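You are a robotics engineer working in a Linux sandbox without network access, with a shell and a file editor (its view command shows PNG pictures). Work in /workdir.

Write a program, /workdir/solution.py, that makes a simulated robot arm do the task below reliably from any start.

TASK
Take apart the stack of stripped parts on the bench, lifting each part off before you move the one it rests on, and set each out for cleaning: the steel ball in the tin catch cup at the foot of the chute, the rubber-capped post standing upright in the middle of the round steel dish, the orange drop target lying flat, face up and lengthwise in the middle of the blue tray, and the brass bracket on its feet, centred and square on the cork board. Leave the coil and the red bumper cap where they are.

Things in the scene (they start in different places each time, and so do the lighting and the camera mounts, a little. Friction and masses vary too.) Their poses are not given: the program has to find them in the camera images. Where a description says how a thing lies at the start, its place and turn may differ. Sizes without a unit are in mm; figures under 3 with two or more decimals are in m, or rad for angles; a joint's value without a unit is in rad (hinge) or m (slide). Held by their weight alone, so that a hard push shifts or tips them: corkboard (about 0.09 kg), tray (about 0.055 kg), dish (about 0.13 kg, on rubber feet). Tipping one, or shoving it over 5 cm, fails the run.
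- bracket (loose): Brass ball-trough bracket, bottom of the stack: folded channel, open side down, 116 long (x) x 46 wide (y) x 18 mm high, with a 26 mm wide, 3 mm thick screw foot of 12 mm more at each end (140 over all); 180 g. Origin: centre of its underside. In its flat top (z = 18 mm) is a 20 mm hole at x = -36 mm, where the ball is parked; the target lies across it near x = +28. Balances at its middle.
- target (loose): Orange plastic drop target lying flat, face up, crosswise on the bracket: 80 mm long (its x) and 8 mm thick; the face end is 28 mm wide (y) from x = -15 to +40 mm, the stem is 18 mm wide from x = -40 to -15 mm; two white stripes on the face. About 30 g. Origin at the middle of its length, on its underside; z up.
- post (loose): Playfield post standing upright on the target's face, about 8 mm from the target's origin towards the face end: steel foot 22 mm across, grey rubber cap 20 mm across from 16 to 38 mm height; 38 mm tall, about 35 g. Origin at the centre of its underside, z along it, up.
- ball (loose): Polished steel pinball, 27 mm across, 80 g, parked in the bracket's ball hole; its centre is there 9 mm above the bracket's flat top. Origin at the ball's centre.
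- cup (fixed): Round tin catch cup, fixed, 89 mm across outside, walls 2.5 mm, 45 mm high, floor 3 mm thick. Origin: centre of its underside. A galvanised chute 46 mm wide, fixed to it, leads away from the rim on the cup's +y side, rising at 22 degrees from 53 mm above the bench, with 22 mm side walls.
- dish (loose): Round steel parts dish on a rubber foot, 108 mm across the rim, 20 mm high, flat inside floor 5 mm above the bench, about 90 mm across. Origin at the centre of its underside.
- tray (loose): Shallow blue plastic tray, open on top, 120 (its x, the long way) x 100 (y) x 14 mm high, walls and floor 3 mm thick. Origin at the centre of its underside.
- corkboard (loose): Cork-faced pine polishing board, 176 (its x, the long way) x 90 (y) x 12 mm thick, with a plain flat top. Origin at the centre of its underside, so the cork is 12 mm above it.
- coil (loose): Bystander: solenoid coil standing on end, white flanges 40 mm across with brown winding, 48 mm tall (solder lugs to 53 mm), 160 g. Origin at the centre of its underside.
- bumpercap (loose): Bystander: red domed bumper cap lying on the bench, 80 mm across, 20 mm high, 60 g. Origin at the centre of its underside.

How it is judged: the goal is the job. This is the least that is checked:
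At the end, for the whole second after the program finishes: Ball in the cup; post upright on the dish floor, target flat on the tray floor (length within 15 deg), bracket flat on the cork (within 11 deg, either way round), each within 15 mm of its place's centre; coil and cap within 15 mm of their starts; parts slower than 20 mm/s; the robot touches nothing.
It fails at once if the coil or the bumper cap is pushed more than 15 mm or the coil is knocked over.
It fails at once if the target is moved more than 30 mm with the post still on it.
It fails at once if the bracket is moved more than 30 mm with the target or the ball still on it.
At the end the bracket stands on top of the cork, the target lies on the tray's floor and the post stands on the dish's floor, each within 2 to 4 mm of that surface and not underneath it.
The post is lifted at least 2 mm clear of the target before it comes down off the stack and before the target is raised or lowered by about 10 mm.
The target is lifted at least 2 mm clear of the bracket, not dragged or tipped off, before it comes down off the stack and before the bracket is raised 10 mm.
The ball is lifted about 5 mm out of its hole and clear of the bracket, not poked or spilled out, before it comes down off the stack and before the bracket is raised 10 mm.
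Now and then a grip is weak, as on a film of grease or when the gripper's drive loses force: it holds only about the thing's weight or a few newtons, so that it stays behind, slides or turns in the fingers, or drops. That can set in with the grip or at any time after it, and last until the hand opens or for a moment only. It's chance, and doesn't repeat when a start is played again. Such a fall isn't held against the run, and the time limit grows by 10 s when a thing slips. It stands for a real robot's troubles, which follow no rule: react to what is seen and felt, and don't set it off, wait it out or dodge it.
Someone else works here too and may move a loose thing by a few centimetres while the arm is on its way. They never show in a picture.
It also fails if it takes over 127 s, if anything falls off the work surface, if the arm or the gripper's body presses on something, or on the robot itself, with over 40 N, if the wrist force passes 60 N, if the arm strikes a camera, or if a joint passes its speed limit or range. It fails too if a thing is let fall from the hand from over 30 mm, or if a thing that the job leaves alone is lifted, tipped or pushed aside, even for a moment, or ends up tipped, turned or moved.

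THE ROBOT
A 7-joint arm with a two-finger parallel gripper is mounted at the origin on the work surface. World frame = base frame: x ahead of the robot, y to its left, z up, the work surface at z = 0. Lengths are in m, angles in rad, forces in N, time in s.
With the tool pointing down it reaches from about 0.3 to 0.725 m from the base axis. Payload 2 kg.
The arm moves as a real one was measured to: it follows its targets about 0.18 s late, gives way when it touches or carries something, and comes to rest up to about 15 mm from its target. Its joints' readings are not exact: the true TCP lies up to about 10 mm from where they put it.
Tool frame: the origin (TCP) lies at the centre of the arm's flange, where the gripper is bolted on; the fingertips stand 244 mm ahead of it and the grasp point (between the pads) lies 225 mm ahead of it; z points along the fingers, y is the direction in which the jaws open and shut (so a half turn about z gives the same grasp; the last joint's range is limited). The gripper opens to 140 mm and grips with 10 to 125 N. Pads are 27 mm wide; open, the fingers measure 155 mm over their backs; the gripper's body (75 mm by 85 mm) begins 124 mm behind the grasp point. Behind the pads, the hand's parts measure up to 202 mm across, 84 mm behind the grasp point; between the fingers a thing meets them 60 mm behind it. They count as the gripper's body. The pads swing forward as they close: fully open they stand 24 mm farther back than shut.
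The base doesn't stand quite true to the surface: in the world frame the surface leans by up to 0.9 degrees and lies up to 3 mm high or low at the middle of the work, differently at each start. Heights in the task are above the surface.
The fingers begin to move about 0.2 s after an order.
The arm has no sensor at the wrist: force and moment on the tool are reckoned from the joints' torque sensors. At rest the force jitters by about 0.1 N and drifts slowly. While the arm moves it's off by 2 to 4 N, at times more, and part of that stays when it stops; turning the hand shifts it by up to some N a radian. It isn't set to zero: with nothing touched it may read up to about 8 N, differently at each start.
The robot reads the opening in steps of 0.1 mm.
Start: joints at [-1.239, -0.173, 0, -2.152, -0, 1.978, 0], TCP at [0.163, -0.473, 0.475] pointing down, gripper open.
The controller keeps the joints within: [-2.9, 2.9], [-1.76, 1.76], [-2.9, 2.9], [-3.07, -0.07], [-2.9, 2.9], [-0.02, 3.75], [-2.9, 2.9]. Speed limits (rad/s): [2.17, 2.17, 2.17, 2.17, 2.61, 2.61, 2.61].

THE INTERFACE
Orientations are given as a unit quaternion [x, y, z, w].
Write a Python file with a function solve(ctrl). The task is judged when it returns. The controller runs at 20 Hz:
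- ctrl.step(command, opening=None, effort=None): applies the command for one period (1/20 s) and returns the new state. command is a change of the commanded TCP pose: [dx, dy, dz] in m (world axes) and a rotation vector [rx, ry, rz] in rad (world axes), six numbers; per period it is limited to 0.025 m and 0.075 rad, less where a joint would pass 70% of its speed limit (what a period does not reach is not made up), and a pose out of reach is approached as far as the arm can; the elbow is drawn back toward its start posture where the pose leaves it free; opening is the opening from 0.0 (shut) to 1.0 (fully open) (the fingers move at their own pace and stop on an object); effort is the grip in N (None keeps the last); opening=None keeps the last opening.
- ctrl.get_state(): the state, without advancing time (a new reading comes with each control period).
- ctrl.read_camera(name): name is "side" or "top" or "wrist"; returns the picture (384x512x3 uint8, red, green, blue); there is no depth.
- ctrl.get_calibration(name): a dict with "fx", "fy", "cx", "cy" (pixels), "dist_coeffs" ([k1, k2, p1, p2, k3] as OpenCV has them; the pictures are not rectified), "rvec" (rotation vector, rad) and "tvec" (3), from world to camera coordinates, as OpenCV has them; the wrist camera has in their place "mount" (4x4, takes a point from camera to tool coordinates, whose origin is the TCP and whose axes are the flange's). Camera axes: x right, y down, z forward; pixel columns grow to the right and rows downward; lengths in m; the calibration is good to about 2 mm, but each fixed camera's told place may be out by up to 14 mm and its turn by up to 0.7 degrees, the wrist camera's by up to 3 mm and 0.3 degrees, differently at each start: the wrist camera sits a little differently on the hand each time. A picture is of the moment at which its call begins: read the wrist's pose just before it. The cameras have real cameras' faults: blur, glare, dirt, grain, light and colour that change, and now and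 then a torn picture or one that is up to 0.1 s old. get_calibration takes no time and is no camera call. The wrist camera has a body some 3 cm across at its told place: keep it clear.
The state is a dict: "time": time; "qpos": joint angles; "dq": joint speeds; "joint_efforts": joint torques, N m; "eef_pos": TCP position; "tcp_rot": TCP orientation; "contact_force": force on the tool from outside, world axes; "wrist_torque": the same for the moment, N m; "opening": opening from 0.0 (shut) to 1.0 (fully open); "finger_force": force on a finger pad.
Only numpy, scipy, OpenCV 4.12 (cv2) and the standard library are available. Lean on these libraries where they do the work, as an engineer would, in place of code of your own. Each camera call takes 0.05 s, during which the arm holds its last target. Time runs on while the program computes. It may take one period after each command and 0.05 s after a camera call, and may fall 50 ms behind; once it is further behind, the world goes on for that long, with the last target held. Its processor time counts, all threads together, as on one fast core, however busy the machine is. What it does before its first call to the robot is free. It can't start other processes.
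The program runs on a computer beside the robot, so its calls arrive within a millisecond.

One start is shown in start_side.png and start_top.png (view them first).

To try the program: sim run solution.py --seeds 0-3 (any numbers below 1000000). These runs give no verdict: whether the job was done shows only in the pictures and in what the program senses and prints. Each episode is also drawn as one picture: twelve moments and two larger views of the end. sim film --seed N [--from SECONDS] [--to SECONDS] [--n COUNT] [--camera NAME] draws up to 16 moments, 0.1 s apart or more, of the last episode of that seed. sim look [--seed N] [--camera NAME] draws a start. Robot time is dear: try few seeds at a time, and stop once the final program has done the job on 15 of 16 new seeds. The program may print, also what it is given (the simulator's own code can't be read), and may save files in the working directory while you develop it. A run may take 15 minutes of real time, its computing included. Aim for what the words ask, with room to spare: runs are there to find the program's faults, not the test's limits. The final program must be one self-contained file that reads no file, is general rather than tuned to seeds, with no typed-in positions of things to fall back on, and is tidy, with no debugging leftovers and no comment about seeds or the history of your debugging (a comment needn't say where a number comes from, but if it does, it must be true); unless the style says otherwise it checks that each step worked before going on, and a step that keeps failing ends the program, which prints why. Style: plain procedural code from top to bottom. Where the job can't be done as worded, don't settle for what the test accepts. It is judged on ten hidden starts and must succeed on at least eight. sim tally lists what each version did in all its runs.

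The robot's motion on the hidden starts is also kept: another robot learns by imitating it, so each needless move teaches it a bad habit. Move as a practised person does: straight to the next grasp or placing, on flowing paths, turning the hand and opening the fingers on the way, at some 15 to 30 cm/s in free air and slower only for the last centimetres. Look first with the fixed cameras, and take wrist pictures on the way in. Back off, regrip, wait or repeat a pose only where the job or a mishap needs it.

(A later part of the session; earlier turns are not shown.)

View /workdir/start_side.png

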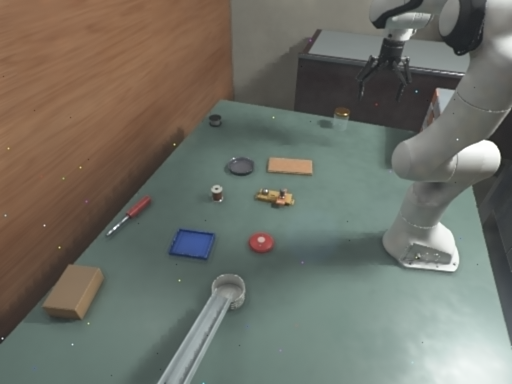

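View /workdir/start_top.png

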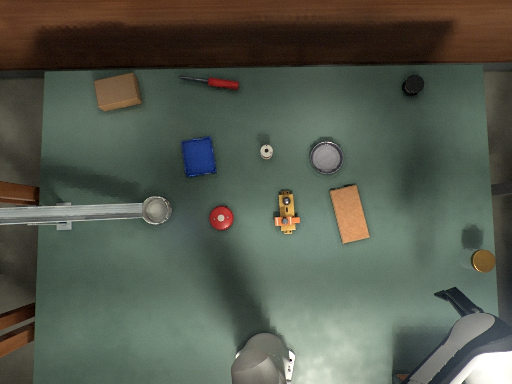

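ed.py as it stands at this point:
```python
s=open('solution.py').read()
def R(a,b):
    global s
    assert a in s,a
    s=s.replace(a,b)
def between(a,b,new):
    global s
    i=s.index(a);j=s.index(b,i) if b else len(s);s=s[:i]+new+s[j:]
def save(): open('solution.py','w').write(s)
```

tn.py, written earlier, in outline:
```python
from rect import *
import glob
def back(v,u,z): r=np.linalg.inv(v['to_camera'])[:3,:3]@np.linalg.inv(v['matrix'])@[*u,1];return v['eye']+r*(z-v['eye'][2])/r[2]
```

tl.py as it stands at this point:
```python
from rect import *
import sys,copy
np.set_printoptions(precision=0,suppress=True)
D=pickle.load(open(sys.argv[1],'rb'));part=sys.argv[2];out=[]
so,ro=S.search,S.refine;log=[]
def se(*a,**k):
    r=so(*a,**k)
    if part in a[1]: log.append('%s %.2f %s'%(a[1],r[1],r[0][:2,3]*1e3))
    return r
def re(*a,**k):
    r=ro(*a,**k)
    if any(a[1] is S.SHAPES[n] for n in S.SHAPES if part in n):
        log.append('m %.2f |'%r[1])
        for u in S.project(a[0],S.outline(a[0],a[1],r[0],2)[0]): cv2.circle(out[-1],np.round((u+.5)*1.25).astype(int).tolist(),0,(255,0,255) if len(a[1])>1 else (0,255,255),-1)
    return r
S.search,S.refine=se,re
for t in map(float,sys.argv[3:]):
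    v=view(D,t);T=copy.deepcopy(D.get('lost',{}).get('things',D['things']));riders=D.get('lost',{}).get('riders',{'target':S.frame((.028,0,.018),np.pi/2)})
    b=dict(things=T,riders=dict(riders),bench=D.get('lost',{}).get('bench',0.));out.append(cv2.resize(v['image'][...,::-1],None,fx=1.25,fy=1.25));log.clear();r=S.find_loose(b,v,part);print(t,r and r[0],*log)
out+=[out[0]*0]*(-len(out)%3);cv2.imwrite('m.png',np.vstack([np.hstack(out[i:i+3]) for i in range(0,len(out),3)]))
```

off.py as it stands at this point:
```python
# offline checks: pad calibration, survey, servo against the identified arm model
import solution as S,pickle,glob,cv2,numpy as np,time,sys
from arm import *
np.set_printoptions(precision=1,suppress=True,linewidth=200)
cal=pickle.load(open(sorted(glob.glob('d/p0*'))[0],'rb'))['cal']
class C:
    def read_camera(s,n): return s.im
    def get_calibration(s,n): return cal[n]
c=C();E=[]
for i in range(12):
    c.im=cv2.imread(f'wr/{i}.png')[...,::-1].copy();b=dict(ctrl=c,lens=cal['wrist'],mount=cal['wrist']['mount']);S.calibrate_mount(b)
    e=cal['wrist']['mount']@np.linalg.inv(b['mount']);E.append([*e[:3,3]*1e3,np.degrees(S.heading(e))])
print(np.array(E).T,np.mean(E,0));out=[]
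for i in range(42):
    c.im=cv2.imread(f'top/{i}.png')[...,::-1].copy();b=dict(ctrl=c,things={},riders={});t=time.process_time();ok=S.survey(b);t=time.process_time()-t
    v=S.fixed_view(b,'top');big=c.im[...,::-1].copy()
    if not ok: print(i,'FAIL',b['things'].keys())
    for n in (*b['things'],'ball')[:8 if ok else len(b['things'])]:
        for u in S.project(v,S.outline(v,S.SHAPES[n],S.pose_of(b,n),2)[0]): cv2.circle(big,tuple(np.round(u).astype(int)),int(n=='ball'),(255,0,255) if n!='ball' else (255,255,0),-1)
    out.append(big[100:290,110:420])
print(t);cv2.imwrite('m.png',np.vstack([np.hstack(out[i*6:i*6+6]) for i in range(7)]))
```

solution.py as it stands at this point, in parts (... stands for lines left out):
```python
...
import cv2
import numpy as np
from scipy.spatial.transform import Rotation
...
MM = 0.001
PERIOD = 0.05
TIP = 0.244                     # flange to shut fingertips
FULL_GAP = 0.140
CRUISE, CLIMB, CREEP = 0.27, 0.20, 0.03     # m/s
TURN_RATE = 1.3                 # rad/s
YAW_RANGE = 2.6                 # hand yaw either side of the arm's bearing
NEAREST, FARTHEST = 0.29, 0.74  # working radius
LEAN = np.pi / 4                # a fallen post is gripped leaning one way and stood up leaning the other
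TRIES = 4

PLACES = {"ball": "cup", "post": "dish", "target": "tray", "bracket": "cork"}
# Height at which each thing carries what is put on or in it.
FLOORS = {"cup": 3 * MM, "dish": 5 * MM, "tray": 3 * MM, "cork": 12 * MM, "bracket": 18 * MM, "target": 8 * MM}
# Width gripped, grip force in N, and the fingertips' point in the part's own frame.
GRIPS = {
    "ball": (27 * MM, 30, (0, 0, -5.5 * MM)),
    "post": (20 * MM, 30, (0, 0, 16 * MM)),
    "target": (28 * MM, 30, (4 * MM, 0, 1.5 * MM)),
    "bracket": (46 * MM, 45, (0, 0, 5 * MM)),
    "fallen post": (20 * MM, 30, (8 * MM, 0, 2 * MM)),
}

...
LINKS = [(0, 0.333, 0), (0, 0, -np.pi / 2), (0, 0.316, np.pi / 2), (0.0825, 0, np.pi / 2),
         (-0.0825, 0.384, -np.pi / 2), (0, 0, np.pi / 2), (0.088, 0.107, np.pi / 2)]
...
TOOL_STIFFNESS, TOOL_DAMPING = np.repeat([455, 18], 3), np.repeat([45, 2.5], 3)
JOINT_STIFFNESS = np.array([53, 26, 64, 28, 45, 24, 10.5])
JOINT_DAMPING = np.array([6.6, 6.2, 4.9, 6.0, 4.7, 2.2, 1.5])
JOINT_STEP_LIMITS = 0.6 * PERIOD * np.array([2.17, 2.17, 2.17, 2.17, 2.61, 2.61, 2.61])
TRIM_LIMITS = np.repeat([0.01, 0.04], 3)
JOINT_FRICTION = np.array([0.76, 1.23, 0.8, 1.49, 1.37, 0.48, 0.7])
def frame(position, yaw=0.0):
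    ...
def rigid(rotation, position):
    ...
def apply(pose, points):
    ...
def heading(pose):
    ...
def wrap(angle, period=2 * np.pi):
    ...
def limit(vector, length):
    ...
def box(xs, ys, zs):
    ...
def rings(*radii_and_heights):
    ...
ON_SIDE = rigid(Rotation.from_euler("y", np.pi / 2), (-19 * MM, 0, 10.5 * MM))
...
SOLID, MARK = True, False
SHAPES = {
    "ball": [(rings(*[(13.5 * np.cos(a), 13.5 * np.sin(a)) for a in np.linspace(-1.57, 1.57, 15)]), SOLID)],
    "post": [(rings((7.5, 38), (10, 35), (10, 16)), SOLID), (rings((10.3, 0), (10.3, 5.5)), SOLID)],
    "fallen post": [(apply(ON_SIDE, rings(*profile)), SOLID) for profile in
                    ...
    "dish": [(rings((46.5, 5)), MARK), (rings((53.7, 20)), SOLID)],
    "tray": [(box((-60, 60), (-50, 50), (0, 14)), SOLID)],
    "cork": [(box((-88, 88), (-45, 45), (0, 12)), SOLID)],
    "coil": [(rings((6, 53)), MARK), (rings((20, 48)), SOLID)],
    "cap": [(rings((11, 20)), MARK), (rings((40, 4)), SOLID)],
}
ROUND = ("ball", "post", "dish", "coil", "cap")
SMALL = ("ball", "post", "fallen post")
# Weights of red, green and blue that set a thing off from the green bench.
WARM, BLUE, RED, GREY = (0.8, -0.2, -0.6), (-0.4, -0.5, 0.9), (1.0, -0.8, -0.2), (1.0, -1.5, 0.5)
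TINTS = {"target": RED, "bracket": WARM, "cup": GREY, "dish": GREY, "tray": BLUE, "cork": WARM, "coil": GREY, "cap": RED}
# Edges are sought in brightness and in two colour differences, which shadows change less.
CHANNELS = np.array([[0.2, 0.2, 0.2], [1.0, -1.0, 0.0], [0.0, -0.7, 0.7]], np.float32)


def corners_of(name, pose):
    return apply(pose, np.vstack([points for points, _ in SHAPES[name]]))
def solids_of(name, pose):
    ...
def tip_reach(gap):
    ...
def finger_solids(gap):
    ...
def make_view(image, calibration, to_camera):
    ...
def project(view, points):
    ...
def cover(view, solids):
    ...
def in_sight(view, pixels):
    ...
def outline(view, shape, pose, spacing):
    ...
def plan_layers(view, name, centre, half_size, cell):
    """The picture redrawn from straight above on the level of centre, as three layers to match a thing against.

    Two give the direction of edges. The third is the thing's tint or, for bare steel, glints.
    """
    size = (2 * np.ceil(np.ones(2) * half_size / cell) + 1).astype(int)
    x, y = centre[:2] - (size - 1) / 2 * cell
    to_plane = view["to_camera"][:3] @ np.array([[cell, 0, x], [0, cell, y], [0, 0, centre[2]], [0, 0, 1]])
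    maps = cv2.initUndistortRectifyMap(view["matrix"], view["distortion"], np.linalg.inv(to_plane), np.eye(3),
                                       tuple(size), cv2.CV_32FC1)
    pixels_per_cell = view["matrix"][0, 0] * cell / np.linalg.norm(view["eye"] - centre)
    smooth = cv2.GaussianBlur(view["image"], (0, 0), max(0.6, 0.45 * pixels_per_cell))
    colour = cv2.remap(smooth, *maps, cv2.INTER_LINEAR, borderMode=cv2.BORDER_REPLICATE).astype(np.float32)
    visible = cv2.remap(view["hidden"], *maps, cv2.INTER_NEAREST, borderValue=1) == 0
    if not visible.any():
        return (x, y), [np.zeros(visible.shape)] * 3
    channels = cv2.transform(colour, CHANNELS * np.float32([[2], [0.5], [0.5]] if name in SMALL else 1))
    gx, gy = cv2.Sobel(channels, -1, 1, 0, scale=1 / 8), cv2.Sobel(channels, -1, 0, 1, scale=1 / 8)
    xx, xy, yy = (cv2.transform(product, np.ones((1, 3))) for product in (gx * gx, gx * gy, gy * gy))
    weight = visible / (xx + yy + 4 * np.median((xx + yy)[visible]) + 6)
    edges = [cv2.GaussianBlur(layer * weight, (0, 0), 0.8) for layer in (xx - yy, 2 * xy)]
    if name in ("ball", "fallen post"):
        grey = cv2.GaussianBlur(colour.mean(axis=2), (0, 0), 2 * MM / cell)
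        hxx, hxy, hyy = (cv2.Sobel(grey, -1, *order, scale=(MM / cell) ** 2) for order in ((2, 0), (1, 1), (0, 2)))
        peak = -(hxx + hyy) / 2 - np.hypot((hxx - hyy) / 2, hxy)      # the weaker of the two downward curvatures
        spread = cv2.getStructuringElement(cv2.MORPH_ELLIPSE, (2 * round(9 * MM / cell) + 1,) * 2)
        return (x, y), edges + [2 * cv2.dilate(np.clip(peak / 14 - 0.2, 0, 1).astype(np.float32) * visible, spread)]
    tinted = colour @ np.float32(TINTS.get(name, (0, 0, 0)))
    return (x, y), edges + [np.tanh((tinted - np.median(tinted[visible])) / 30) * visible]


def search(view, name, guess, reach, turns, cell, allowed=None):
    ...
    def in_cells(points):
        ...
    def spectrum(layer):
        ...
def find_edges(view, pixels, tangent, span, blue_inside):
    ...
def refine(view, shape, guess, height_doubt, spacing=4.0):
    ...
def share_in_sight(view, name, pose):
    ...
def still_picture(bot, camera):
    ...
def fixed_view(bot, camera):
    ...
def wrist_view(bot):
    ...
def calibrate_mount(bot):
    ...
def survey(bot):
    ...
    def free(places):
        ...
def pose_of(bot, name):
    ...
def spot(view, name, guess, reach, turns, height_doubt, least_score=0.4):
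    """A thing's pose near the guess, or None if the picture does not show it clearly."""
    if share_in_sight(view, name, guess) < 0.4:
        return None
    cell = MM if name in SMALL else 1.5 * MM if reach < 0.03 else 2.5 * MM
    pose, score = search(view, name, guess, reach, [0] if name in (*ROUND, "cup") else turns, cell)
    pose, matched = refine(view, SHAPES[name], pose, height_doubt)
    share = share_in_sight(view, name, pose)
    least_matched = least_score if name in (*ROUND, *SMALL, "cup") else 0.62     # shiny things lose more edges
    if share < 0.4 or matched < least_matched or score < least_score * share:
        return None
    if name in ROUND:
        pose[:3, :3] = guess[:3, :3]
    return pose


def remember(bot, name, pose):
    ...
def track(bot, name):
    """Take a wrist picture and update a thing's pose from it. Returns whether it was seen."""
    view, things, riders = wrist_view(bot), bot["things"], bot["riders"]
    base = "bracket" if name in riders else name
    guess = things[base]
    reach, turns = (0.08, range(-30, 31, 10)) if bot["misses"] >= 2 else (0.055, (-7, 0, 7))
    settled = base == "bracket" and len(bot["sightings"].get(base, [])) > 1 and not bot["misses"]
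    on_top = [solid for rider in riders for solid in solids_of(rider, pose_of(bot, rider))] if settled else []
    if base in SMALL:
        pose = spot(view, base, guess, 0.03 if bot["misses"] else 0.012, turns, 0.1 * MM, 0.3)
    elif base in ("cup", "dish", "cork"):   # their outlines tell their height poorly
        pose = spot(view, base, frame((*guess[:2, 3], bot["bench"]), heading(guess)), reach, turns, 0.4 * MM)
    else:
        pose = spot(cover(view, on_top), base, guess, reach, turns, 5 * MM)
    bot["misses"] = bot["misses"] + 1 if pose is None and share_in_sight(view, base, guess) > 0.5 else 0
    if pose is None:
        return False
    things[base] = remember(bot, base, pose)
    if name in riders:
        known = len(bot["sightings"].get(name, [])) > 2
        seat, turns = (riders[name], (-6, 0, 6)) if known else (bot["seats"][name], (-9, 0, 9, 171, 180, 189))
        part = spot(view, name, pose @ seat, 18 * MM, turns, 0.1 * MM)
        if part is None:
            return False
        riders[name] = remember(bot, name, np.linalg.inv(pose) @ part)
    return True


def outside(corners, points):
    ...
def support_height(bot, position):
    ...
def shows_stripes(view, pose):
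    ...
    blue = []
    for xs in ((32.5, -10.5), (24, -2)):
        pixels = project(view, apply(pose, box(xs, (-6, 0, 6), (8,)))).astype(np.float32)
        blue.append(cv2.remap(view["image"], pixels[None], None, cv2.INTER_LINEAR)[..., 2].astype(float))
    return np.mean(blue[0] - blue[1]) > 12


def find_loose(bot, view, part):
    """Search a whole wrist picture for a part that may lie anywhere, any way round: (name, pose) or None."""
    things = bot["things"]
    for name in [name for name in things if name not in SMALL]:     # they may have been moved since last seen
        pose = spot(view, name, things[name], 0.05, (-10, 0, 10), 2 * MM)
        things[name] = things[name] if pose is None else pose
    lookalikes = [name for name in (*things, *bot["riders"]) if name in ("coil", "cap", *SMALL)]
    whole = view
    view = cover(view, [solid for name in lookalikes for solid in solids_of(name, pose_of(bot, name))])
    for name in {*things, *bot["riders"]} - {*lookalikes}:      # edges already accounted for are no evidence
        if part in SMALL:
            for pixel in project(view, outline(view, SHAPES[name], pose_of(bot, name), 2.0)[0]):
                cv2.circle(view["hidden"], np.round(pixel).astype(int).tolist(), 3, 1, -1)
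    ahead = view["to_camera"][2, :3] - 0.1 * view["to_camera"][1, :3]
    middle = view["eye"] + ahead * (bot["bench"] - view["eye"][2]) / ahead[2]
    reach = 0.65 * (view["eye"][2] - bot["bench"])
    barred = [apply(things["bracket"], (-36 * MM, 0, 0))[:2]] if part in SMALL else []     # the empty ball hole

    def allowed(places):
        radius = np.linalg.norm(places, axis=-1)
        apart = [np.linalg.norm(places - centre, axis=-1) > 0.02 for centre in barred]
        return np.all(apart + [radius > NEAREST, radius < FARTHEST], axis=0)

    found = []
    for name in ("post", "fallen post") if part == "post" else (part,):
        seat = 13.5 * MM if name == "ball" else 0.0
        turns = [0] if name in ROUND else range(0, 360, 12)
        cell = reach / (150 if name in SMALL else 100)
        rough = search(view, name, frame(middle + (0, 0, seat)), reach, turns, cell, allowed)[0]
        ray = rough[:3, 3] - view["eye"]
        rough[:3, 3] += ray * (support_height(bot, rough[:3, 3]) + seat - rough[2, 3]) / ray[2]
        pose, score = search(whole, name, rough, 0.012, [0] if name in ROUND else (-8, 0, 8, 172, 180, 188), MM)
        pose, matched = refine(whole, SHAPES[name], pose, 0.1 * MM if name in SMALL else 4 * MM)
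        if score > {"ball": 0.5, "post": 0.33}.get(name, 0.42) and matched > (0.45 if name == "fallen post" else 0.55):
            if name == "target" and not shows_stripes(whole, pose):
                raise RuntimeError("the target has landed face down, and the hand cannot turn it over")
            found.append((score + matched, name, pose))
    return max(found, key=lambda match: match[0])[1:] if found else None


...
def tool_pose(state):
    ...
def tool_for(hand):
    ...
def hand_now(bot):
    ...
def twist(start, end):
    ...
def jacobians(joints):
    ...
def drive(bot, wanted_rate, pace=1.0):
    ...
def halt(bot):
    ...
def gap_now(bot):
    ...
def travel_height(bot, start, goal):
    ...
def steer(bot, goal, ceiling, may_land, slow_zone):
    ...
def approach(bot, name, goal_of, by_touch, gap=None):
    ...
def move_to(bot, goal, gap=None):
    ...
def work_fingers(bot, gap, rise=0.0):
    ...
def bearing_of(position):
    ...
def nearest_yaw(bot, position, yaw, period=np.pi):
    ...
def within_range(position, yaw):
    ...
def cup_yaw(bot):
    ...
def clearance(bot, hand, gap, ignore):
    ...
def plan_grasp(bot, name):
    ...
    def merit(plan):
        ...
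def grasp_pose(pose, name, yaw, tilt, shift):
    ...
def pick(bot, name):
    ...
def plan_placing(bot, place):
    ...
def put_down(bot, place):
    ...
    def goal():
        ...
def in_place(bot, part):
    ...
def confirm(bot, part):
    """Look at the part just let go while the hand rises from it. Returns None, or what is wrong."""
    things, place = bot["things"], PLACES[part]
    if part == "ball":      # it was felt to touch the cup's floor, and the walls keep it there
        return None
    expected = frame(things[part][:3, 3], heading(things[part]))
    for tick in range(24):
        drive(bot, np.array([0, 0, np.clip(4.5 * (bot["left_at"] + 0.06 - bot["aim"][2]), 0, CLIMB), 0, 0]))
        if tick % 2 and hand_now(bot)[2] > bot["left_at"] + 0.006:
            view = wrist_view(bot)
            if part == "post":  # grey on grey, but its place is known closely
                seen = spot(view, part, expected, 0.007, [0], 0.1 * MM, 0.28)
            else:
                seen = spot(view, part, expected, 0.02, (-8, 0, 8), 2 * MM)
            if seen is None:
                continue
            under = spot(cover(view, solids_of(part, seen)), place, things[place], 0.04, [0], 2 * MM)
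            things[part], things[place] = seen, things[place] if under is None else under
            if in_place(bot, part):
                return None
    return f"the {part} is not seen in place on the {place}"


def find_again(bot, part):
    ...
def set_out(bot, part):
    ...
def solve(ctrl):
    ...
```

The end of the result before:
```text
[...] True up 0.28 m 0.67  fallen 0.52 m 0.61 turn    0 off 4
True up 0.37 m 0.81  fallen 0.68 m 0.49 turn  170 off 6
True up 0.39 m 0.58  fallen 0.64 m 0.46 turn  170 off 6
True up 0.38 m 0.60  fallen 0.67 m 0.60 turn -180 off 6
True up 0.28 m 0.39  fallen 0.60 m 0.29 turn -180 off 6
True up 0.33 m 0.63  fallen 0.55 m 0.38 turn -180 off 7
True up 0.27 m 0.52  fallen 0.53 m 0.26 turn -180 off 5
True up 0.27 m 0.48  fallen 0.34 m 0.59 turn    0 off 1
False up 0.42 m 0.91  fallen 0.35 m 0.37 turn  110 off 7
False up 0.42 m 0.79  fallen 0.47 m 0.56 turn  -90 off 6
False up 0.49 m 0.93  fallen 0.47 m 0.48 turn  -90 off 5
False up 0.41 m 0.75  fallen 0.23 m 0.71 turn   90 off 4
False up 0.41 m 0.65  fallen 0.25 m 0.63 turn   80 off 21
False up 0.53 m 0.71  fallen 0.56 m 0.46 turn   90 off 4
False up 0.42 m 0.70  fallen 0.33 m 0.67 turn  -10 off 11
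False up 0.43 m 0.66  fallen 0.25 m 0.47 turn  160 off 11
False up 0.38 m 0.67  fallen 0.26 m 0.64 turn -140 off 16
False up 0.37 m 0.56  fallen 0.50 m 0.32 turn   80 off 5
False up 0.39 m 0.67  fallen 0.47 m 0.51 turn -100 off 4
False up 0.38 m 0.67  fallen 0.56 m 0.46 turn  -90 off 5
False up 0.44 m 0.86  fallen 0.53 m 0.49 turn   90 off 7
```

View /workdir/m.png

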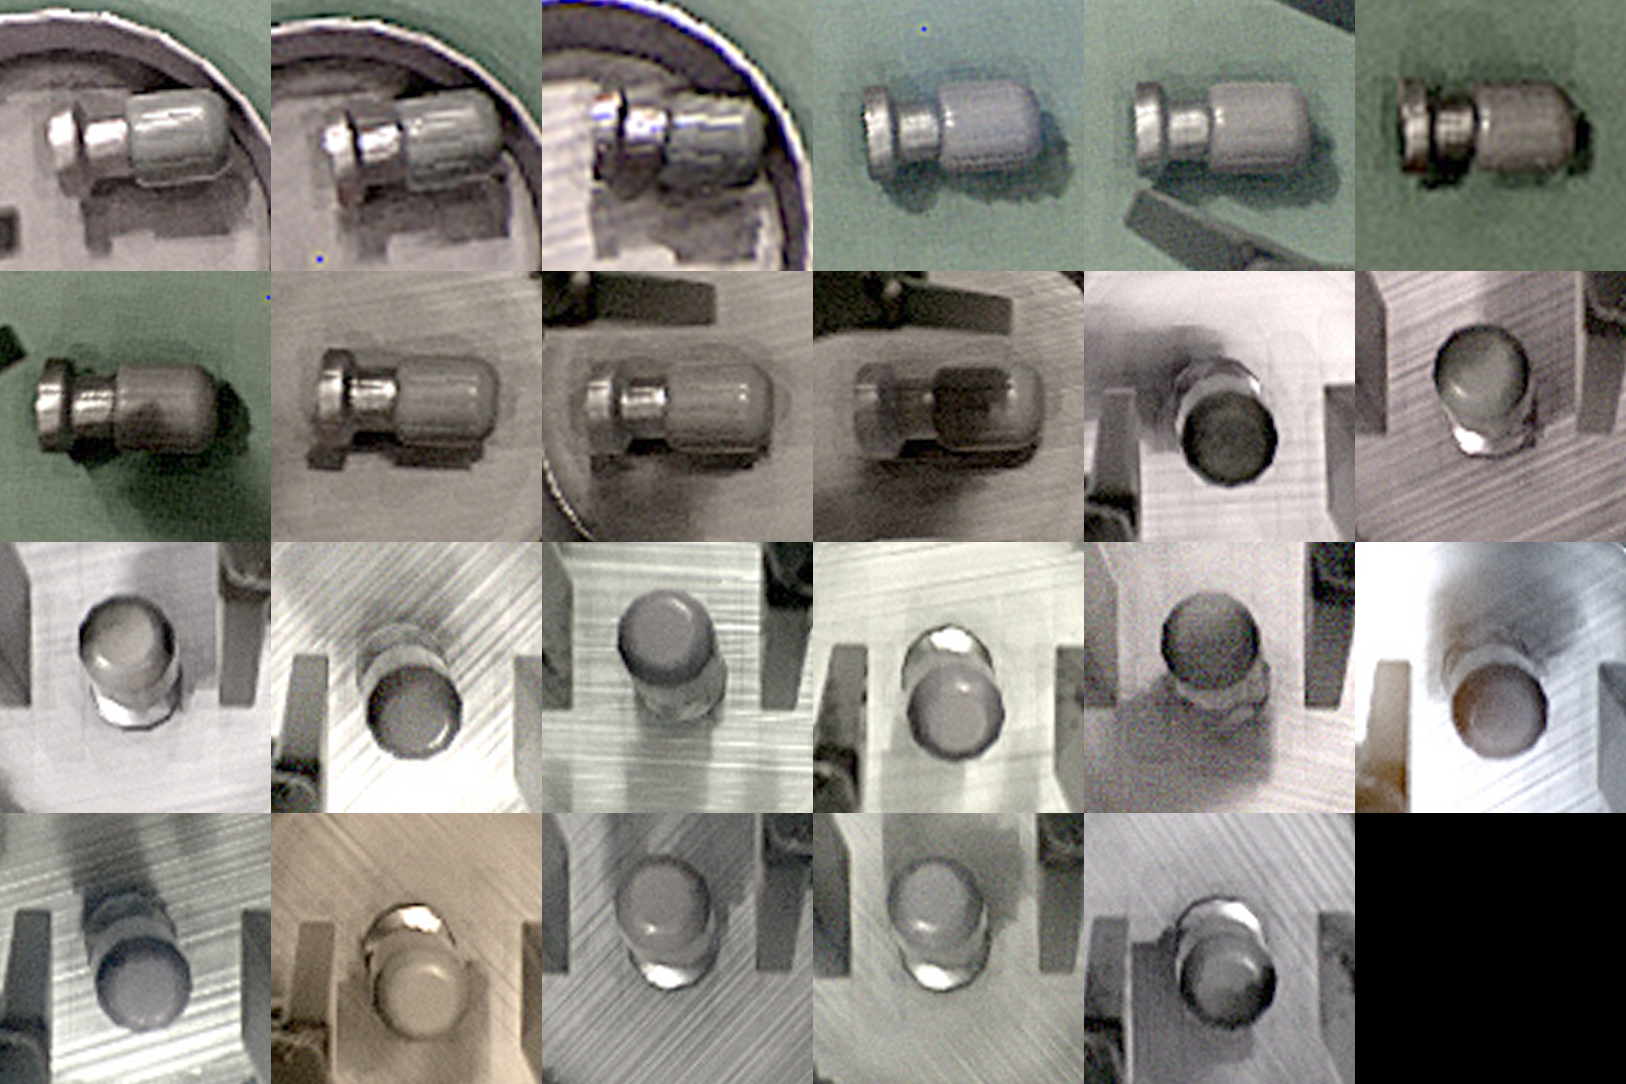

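```bash
cd /workdir && cp solution.py sol_v1.bak && python3 - <<'E'
from ed import *
R('''"post": [(rings((7.5, 38), (10, 35), (10, 16)), SOLID), (rings((10.3, 0), (10.3, 5.5)), SOLID)],''',
'''"post": [(rings((9.8, 35)), MARK), (rings((7.5, 38), (10, 35), (10, 16)), SOLID),
             (rings((10.3, 0), (10.3, 5.5)), SOLID)],''')
R('''for solid in solids_of(name, pose):
            cv2.fillConvexPoly(body''','''for solid in solids_of(name, pose)[1 if name == "fallen post" else 0:]:     # a rubber cap has no glints
            cv2.fillConvexPoly(body''')
save()
E
python3 tn.py
```

```text
True up 0.31 m 0.58  fallen 0.54 m 0.49 turn  130 off 8
True up 0.34 m 0.58  fallen 0.53 m 0.78 turn  -10 off 4
True up 0.28 m 0.63  fallen 0.48 m 0.61 turn   50 off 11
True up 0.39 m 0.80  fallen 0.59 m 0.68 turn  -10 off 5
True up 0.41 m 0.68  fallen 0.58 m 0.80 turn    0 off 2
True up 0.38 m 0.63  fallen 0.64 m 0.74 turn  -10 off 5
True up 0.26 m 0.40  fallen 0.54 m 0.69 turn   10 off 3
True up 0.32 m 0.65  fallen 0.49 m 0.49 turn   20 off 4
True up 0.20 m 0.56  fallen 0.50 m 0.44 turn    0 off 6
True up 0.22 m 0.43  fallen 0.40 m 0.59 turn    0 off 1
False up 0.55 m 0.87  fallen 0.48 m 0.46 turn -130 off 20
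False up 0.45 m 0.82  fallen 0.56 m 0.38 turn  -80 off 4
False up 0.51 m 0.89  fallen 0.55 m 0.29 turn  -60 off 1
False up 0.53 m 0.87  fallen 0.30 m 0.43 turn -140 off 18
False up 0.44 m 0.75  fallen 0.46 m 0.52 turn  140 off 15
False up 0.56 m 0.83  fallen 0.57 m 0.45 turn  100 off 4
False up 0.50 m 0.85  fallen 0.41 m 0.65 turn   50 off 10
False up 0.55 m 0.74  fallen 0.30 m 0.42 turn -130 off 14
False up 0.47 m 0.78  fallen 0.39 m 0.58 turn -140 off 16
False up 0.35 m 0.61  fallen 0.53 m 0.36 turn   90 off 5
False up 0.39 m 0.70  fallen 0.55 m 0.36 turn -100 off 7
False up 0.37 m 0.66  fallen 0.52 m 0.34 turn  -70 off 4
False up 0.46 m 0.72  fallen 0.60 m 0.37 turn  100 off 4
```

```bash
cd /workdir && cat > tn2.py <<'E'
from tn import *
MM=1e-3
pl=S.plan_layers
def run(k):
    def f(*a):
        o,l=pl(*a);return o,l[:2]+[l[2]*k]
    S.plan_layers=f
    print('glint',k)
    for v,p,fallen in cases:
        g=S.frame(p[:3,3],S.heading(p));u,su=S.search(v,'post',g,.015,[0],.001);f,sf=S.search(v,'fallen post',g,.015,range(0,360,10),.001)
        f2,m=S.refine(v,S.SHAPES['fallen post'],f,1e-4)
        # profile along axis
        xs=np.arange(-22,22.1,1);px=S.project(v,S.apply(f2,S.box(xs,(-4,-2,0,2,4),(18,)))).astype(np.float32)
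        pr=np.log(cv2.remap(v['image'],px[None],None,cv2.INTER_LINEAR).mean(2).reshape(len(xs),5)+8).mean(1);d=np.abs(np.diff(pr))
        print(fallen,'up %.2f m %.2f  fallen %.2f m %.2f turn %4.0f off %.0f'%(su,S.refine(v,S.SHAPES['post'],u,1e-4)[1],sf,m,np.degrees(S.wrap(S.heading(f2)-S.heading(p))),1e3*np.linalg.norm((f2-p)[:2,3])),'  tv foot %.2f cap %.2f'%(d[6:20].sum(),d[24:38].sum()))
for k in (0,.3): run(k)
E
python3 tn2.py
```

```text
glint 0
True up 0.31 m 0.58  fallen 0.30 m 0.72 turn  -10 off 3   tv foot 2.74 cap 0.55
True up 0.34 m 0.58  fallen 0.34 m 0.84 turn  -14 off 4   tv foot 2.35 cap 0.46
True up 0.28 m 0.63  fallen 0.26 m 0.62 turn  -89 off 11   tv foot 1.70 cap 4.18
True up 0.39 m 0.80  fallen 0.40 m 0.83 turn   -2 off 2   tv foot 2.82 cap 0.30
True up 0.41 m 0.68  fallen 0.42 m 0.80 turn   -2 off 2   tv foot 2.72 cap 0.30
True up 0.38 m 0.63  fallen 0.39 m 0.68 turn    2 off 3   tv foot 5.01 cap 0.45
True up 0.26 m 0.40  fallen 0.30 m 0.69 turn    3 off 1   tv foot 4.29 cap 1.29
True up 0.32 m 0.65  fallen 0.26 m 0.58 turn    1 off 4   tv foot 1.17 cap 0.48
True up 0.20 m 0.56  fallen 0.19 m 0.56 turn   10 off 4   tv foot 2.48 cap 0.63
True up 0.22 m 0.43  fallen 0.29 m 0.59 turn   -1 off 1   tv foot 2.60 cap 2.80
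False up 0.55 m 0.87  fallen 0.27 m 0.42 turn   99 off 5   tv foot 1.25 cap 1.10
False up 0.45 m 0.82  fallen 0.25 m 0.70 turn -109 off 4   tv foot 2.28 cap 0.99
False up 0.51 m 0.89  fallen 0.29 m 0.56 turn   71 off 11   tv foot 2.08 cap 0.75
False up 0.53 m 0.87  fallen 0.25 m 0.66 turn   71 off 3   tv foot 1.43 cap 0.95
False up 0.44 m 0.75  fallen 0.25 m 0.58 turn   75 off 11   tv foot 1.00 cap 1.63
False up 0.56 m 0.83  fallen 0.29 m 0.51 turn   78 off 4   tv foot 1.37 cap 0.39
False up 0.50 m 0.85  fallen 0.29 m 0.72 turn  -98 off 3   tv foot 1.38 cap 0.84
False up 0.55 m 0.74  fallen 0.28 m 0.51 turn   72 off 3   tv foot 1.08 cap 0.85
False up 0.47 m 0.78  fallen 0.25 m 0.52 turn   72 off 3   tv foot 2.50 cap 1.21
False up 0.35 m 0.61  fallen 0.21 m 0.48 turn -103 off 12   tv foot 0.69 cap 0.55
False up 0.39 m 0.70  fallen 0.21 m 0.48 turn   78 off 12   tv foot 1.02 cap 0.56
False up 0.37 m 0.66  fallen 0.21 m 0.44 turn  -99 off 3   tv foot 1.97 cap 0.59
False up 0.46 m 0.72  fallen 0.23 m 0.54 turn   90 off 5   tv foot 1.70 cap 1.19
glint 0.3
True up 0.31 m 0.58  fallen 0.36 m 0.72 turn  -10 off 3   tv foot 2.74 cap 0.55
True up 0.34 m 0.58  fallen 0.39 m 0.84 turn  -14 off 4   tv foot 2.35 cap 0.46
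True up 0.28 m 0.63  fallen 0.31 m 0.74 turn    1 off 2   tv foot 4.32 cap 0.64
True up 0.39 m 0.80  fallen 0.45 m 0.83 turn   -2 off 2   tv foot 2.82 cap 0.30
True up 0.41 m 0.68  fallen 0.47 m 0.80 turn   -2 off 2   tv foot 2.72 cap 0.30
True up 0.38 m 0.63  fallen 0.46 m 0.68 turn    2 off 3   tv foot 5.01 cap 0.45
True up 0.26 m 0.40  fallen 0.37 m 0.69 turn    3 off 1   tv foot 4.29 cap 1.29
True up 0.32 m 0.65  fallen 0.30 m 0.58 turn    1 off 4   tv foot 1.17 cap 0.48
True up 0.20 m 0.56  fallen 0.25 m 0.47 turn    8 off 3   tv foot 2.55 cap 0.79
True up 0.22 m 0.43  fallen 0.32 m 0.59 turn   -1 off 1   tv foot 2.60 cap 2.80
False up 0.55 m 0.87  fallen 0.29 m 0.44 turn -125 off 18   tv foot 0.11 cap 3.12
False up 0.45 m 0.82  fallen 0.26 m 0.54 turn  -91 off 5   tv foot 2.06 cap 0.99
False up 0.51 m 0.89  fallen 0.30 m 0.61 turn   70 off 11   tv foot 1.96 cap 0.77
False up 0.53 m 0.87  fallen 0.25 m 0.44 turn -118 off 18   tv foot 0.23 cap 1.43
False up 0.44 m 0.75  fallen 0.23 m 0.57 turn -105 off 2   tv foot 1.36 cap 1.00
False up 0.56 m 0.83  fallen 0.32 m 0.51 turn   78 off 4   tv foot 1.37 cap 0.39
False up 0.50 m 0.85  fallen 0.28 m 0.72 turn  -98 off 3   tv foot 1.38 cap 0.84
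False up 0.55 m 0.74  fallen 0.26 m 0.51 turn   72 off 3   tv foot 1.08 cap 0.85
False up 0.47 m 0.78  fallen 0.25 m 0.52 turn   72 off 3   tv foot 2.50 cap 1.21
False up 0.35 m 0.61  fallen 0.27 m 0.35 turn   77 off 11   tv foot 0.63 cap 0.56
False up 0.39 m 0.70  fallen 0.25 m 0.42 turn -102 off 4   tv foot 2.24 cap 1.09
False up 0.37 m 0.66  fallen 0.26 m 0.35 turn  -75 off 1   tv foot 2.33 cap 0.48
False up 0.46 m 0.72  fallen 0.29 m 0.37 turn  107 off 4   tv foot 1.67 cap 1.81
```

```bash
cd /workdir && python3 - <<'E'
from ed import *
R('''        return (x, y), edges + [2 * cv2.dilate(np.clip(peak / 14 - 0.2, 0, 1).astype(np.float32) * visible, spread)]
''','''        glints = cv2.dilate(np.clip(peak / 14 - 0.2, 0, 1).astype(np.float32) * visible, spread)
        return (x, y), edges + [glints * (2.0 if name == "ball" else 0.6)]
''')
R('''least_matched = least_score if name in (*ROUND, *SMALL, "cup") else 0.62     # shiny things lose more edges''',
'''least_matched = max(least_score, 0.4) if name in (*ROUND, *SMALL, "cup") else 0.62  # shiny things lose edges''')
R('''turns, 0.1 * MM, 0.3)
    elif base''','''turns, 0.1 * MM, LEAST_SCORES[base] - 0.07)
    elif base''')
R('''SMALL = ("ball", "post", "fallen post")
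''','''SMALL = ("ball", "post", "fallen post")
# How well a part must match before it is believed where it was not expected.
LEAST_SCORES = {"ball": 0.45, "post": 0.35, "fallen post": 0.28, "target": 0.42, "bracket": 0.42}
''')
R('''def find_loose(''','''def examine_post(view, guess):
    """The post near a guess, standing or lying, whichever fits better: (name, pose, score)."""
    upright = search(view, "post", guess, 0.015, [0], MM)
    fallen = search(view, "fallen post", guess, 0.015, range(0, 360, 15), MM)
    return ("post", *upright) if upright[1] > 1.2 * fallen[1] else ("fallen post", *fallen)


def find_loose(''')
between('''        pose, score = search(whole, name, rough, 0.012''','''            if name == "target" and not shows''','''        if part == "post":
            name, pose, score = examine_post(whole, rough)
        else:
            pose, score = search(whole, name, rough, 0.012, [0] if name in ROUND else (-8, 0, 8, 172, 180, 188), MM)
        pose, matched = refine(whole, SHAPES[name], pose, 0.1 * MM if name in SMALL else 4 * MM)
        if score > LEAST_SCORES[name] and matched > 0.55:
''')
R('''            if part == "post":  # grey on grey, but its place is known closely
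                seen = spot(view, part, expected, 0.007, [0], 0.1 * MM, 0.28)
''','''            if part == "post":  # grey on grey, but its place is known closely
                standing = examine_post(view, expected)[0] == "post"
                seen = spot(view, part, expected, 0.007, [0], 0.1 * MM, 0.3) if standing else None
''')
R('''"ball": (27 * MM, 30,''','''"ball": (27 * MM, 30,''')
save()
E
for a in "r2696 15.87 16.09 17.93 18.1 19.8 19.9" "r34484 13.1 13.4 13.7" "r185327 17.55 18.99 23.89 24.92 28.27"; do set -- $a; f=$1; shift; python3 tl.py d/$f.pkl post "$@"; done; cat rect.py | head -0
```

```text
15.87 fallen post post 0.39 [ 442. -100.] post 0.31 [441. -97.] fallen post 0.24 [450. -89.] m 0.14 | fallen post 0.41 [ 515. -203.] post 0.32 [ 501. -197.] fallen post 0.30 [ 514. -203.] m 0.77 |
16.09 None post 0.37 [442. -98.] post 0.30 [440. -96.] fallen post 0.24 [444. -84.] m 0.11 | fallen post 0.37 [ 514. -204.] post 0.35 [ 502. -198.] fallen post 0.32 [ 515. -203.] m 0.49 |
17.93 fallen post post 0.35 [621. -13.] post 0.13 [618. -14.] fallen post 0.17 [620.   0.] m 0.27 | fallen post 0.31 [ 512. -210.] post 0.34 [ 505. -203.] fallen post 0.38 [ 511. -208.] m 0.79 |
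18.1 fallen post post 0.35 [621. -13.] post 0.13 [618. -14.] fallen post 0.17 [620.   0.] m 0.27 | fallen post 0.31 [ 512. -210.] post 0.34 [ 505. -203.] fallen post 0.38 [ 511. -208.] m 0.79 |
19.8 None post 0.33 [ 490. -247.] post 0.23 [ 474. -246.] fallen post 0.20 [ 482. -247.] m 0.54 | fallen post 0.33 [ 508. -217.] post 0.28 [ 500. -210.] fallen post 0.27 [ 493. -216.] m 0.63 |
19.9 None post 0.33 [ 490. -247.] post 0.23 [ 474. -246.] fallen post 0.20 [ 482. -247.] m 0.54 | fallen post 0.33 [ 508. -217.] post 0.28 [ 500. -210.] fallen post 0.27 [ 493. -216.] m 0.63 |
13.1 fallen post post 0.44 [506.  79.] post 0.37 [507.  78.] fallen post 0.42 [509.  84.] m 0.68 | fallen post 0.50 [512.  82.] post 0.39 [507.  78.] fallen post 0.43 [512.  82.] m 0.86 |
13.4 fallen post post 0.44 [508.  79.] post 0.33 [507.  79.] fallen post 0.38 [511.  83.] m 0.83 | fallen post 0.47 [511.  83.] post 0.34 [507.  79.] fallen post 0.38 [511.  83.] m 0.83 |
13.7 fallen post post 0.49 [506.  78.] post 0.37 [507.  79.] fallen post 0.42 [508.  84.] m 0.65 | fallen post 0.49 [509.  84.] post 0.43 [507.  78.] fallen post 0.42 [510.  83.] m 0.80 |
17.55 fallen post post 0.47 [532.  32.] post 0.38 [532.  32.] fallen post 0.42 [537.  29.] m 0.73 | fallen post 0.48 [536.  24.] post 0.39 [551.  25.] fallen post 0.44 [535.  24.] m 0.75 |
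18.99 fallen post post 0.36 [527.  38.] post 0.27 [528.  38.] fallen post 0.39 [535.  32.] m 0.73 | fallen post 0.45 [535.  32.] post 0.25 [527.  38.] fallen post 0.36 [535.  31.] m 0.72 |
23.89 fallen post post 0.51 [602. 132.] post 0.31 [598. 132.] fallen post 0.26 [595. 119.] m 0.59 | fallen post 0.38 [601. 120.] post 0.33 [599. 132.] fallen post 0.29 [594. 119.] m 0.63 |
24.92 fallen post post 0.43 [600. 134.] post 0.22 [600. 135.] fallen post 0.28 [598. 123.] m 0.64 | fallen post 0.40 [599. 122.] post 0.23 [601. 136.] fallen post 0.31 [598. 123.] m 0.60 |
28.27 None post 0.52 [601. 118.] post 0.25 [593. 118.] fallen post 0.23 [592. 106.] m 0.59 | fallen post 0.39 [600. 103.] post 0.19 [593. 118.] fallen post 0.23 [600. 101.] m 0.41 |
```

```bash
cd /workdir && sed -i 's/range(0, 360, 15), MM)/range(0, 360, 10), MM)/' solution.py && cat > tn3.py <<'E'
from tn import *
import time
for v,p,fallen in cases:
    t=time.process_time();n,f,s=S.examine_post(v,S.frame(p[:3,3]+(.005,-.004,0),.13));t=time.process_time()-t
    f2,m=S.refine(v,S.SHAPES[n],f,1e-4)
    print(fallen,n,'%.2f m %.2f turn %4.0f off %.0f  %.0f ms'%(s,m,np.degrees(S.wrap(S.heading(f2)-S.heading(p))),1e3*np.linalg.norm((f2-p)[:2,3]),t*1e3))
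E
python3 tn3.py; python3 off.py | tail -45
```

```text
True fallen post 0.32 m 0.63 turn   -6 off 5  140 ms
True fallen post 0.39 m 0.79 turn  -13 off 4  144 ms
True fallen post 0.30 m 0.75 turn    2 off 2  139 ms
True fallen post 0.48 m 0.85 turn   -2 off 2  149 ms
True fallen post 0.47 m 0.80 turn   -2 off 2  145 ms
True fallen post 0.48 m 0.77 turn    1 off 3  148 ms
True fallen post 0.37 m 0.72 turn    3 off 1  136 ms
True fallen post 0.29 m 0.62 turn    1 off 4  142 ms
True fallen post 0.24 m 0.38 turn    5 off 8  146 ms
True fallen post 0.31 m 0.60 turn    0 off 1  142 ms
False post 0.53 m 0.89 turn -160 off 0  78 ms
False post 0.42 m 0.83 turn   37 off 0  78 ms
False post 0.49 m 0.86 turn   21 off 0  74 ms
False post 0.50 m 0.89 turn -161 off 0  77 ms
False post 0.42 m 0.76 turn   16 off 1  71 ms
False post 0.56 m 0.82 turn -157 off 0  93 ms
False post 0.49 m 0.82 turn    8 off 0  69 ms
False post 0.52 m 0.73 turn -156 off 0  71 ms
False post 0.44 m 0.78 turn -170 off 0  86 ms
False post 0.34 m 0.58 turn -171 off 1  84 ms
False post 0.37 m 0.67 turn  -63 off 0  68 ms
False post 0.36 m 0.67 turn -136 off 0  74 ms
False post 0.46 m 0.73 turn  125 off 1  71 ms
[[ 1.6  1.1  2.1 -0.3 -1.9 -2.3  0.2  0.2  0.6 -0.2  1.4  2. ]
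 [-1.   1.5 -1.  -0.3 -0.4 -1.3 -1.3  0.4  0.2 -1.7  1.4 -1.8]
 [-1.4 -0.5  0.4 -1.8  0.7  1.2 -3.1 -1.1 -0.5 -0.8  1.4 -0.6]
 [-0.4 -0.2  0.  -0.4 -1.  -0.   0.  -0.4  0.  -0.1 -0.2  0.1]] [ 0.4 -0.4 -0.5 -0.2]
0.43968907300000026
```

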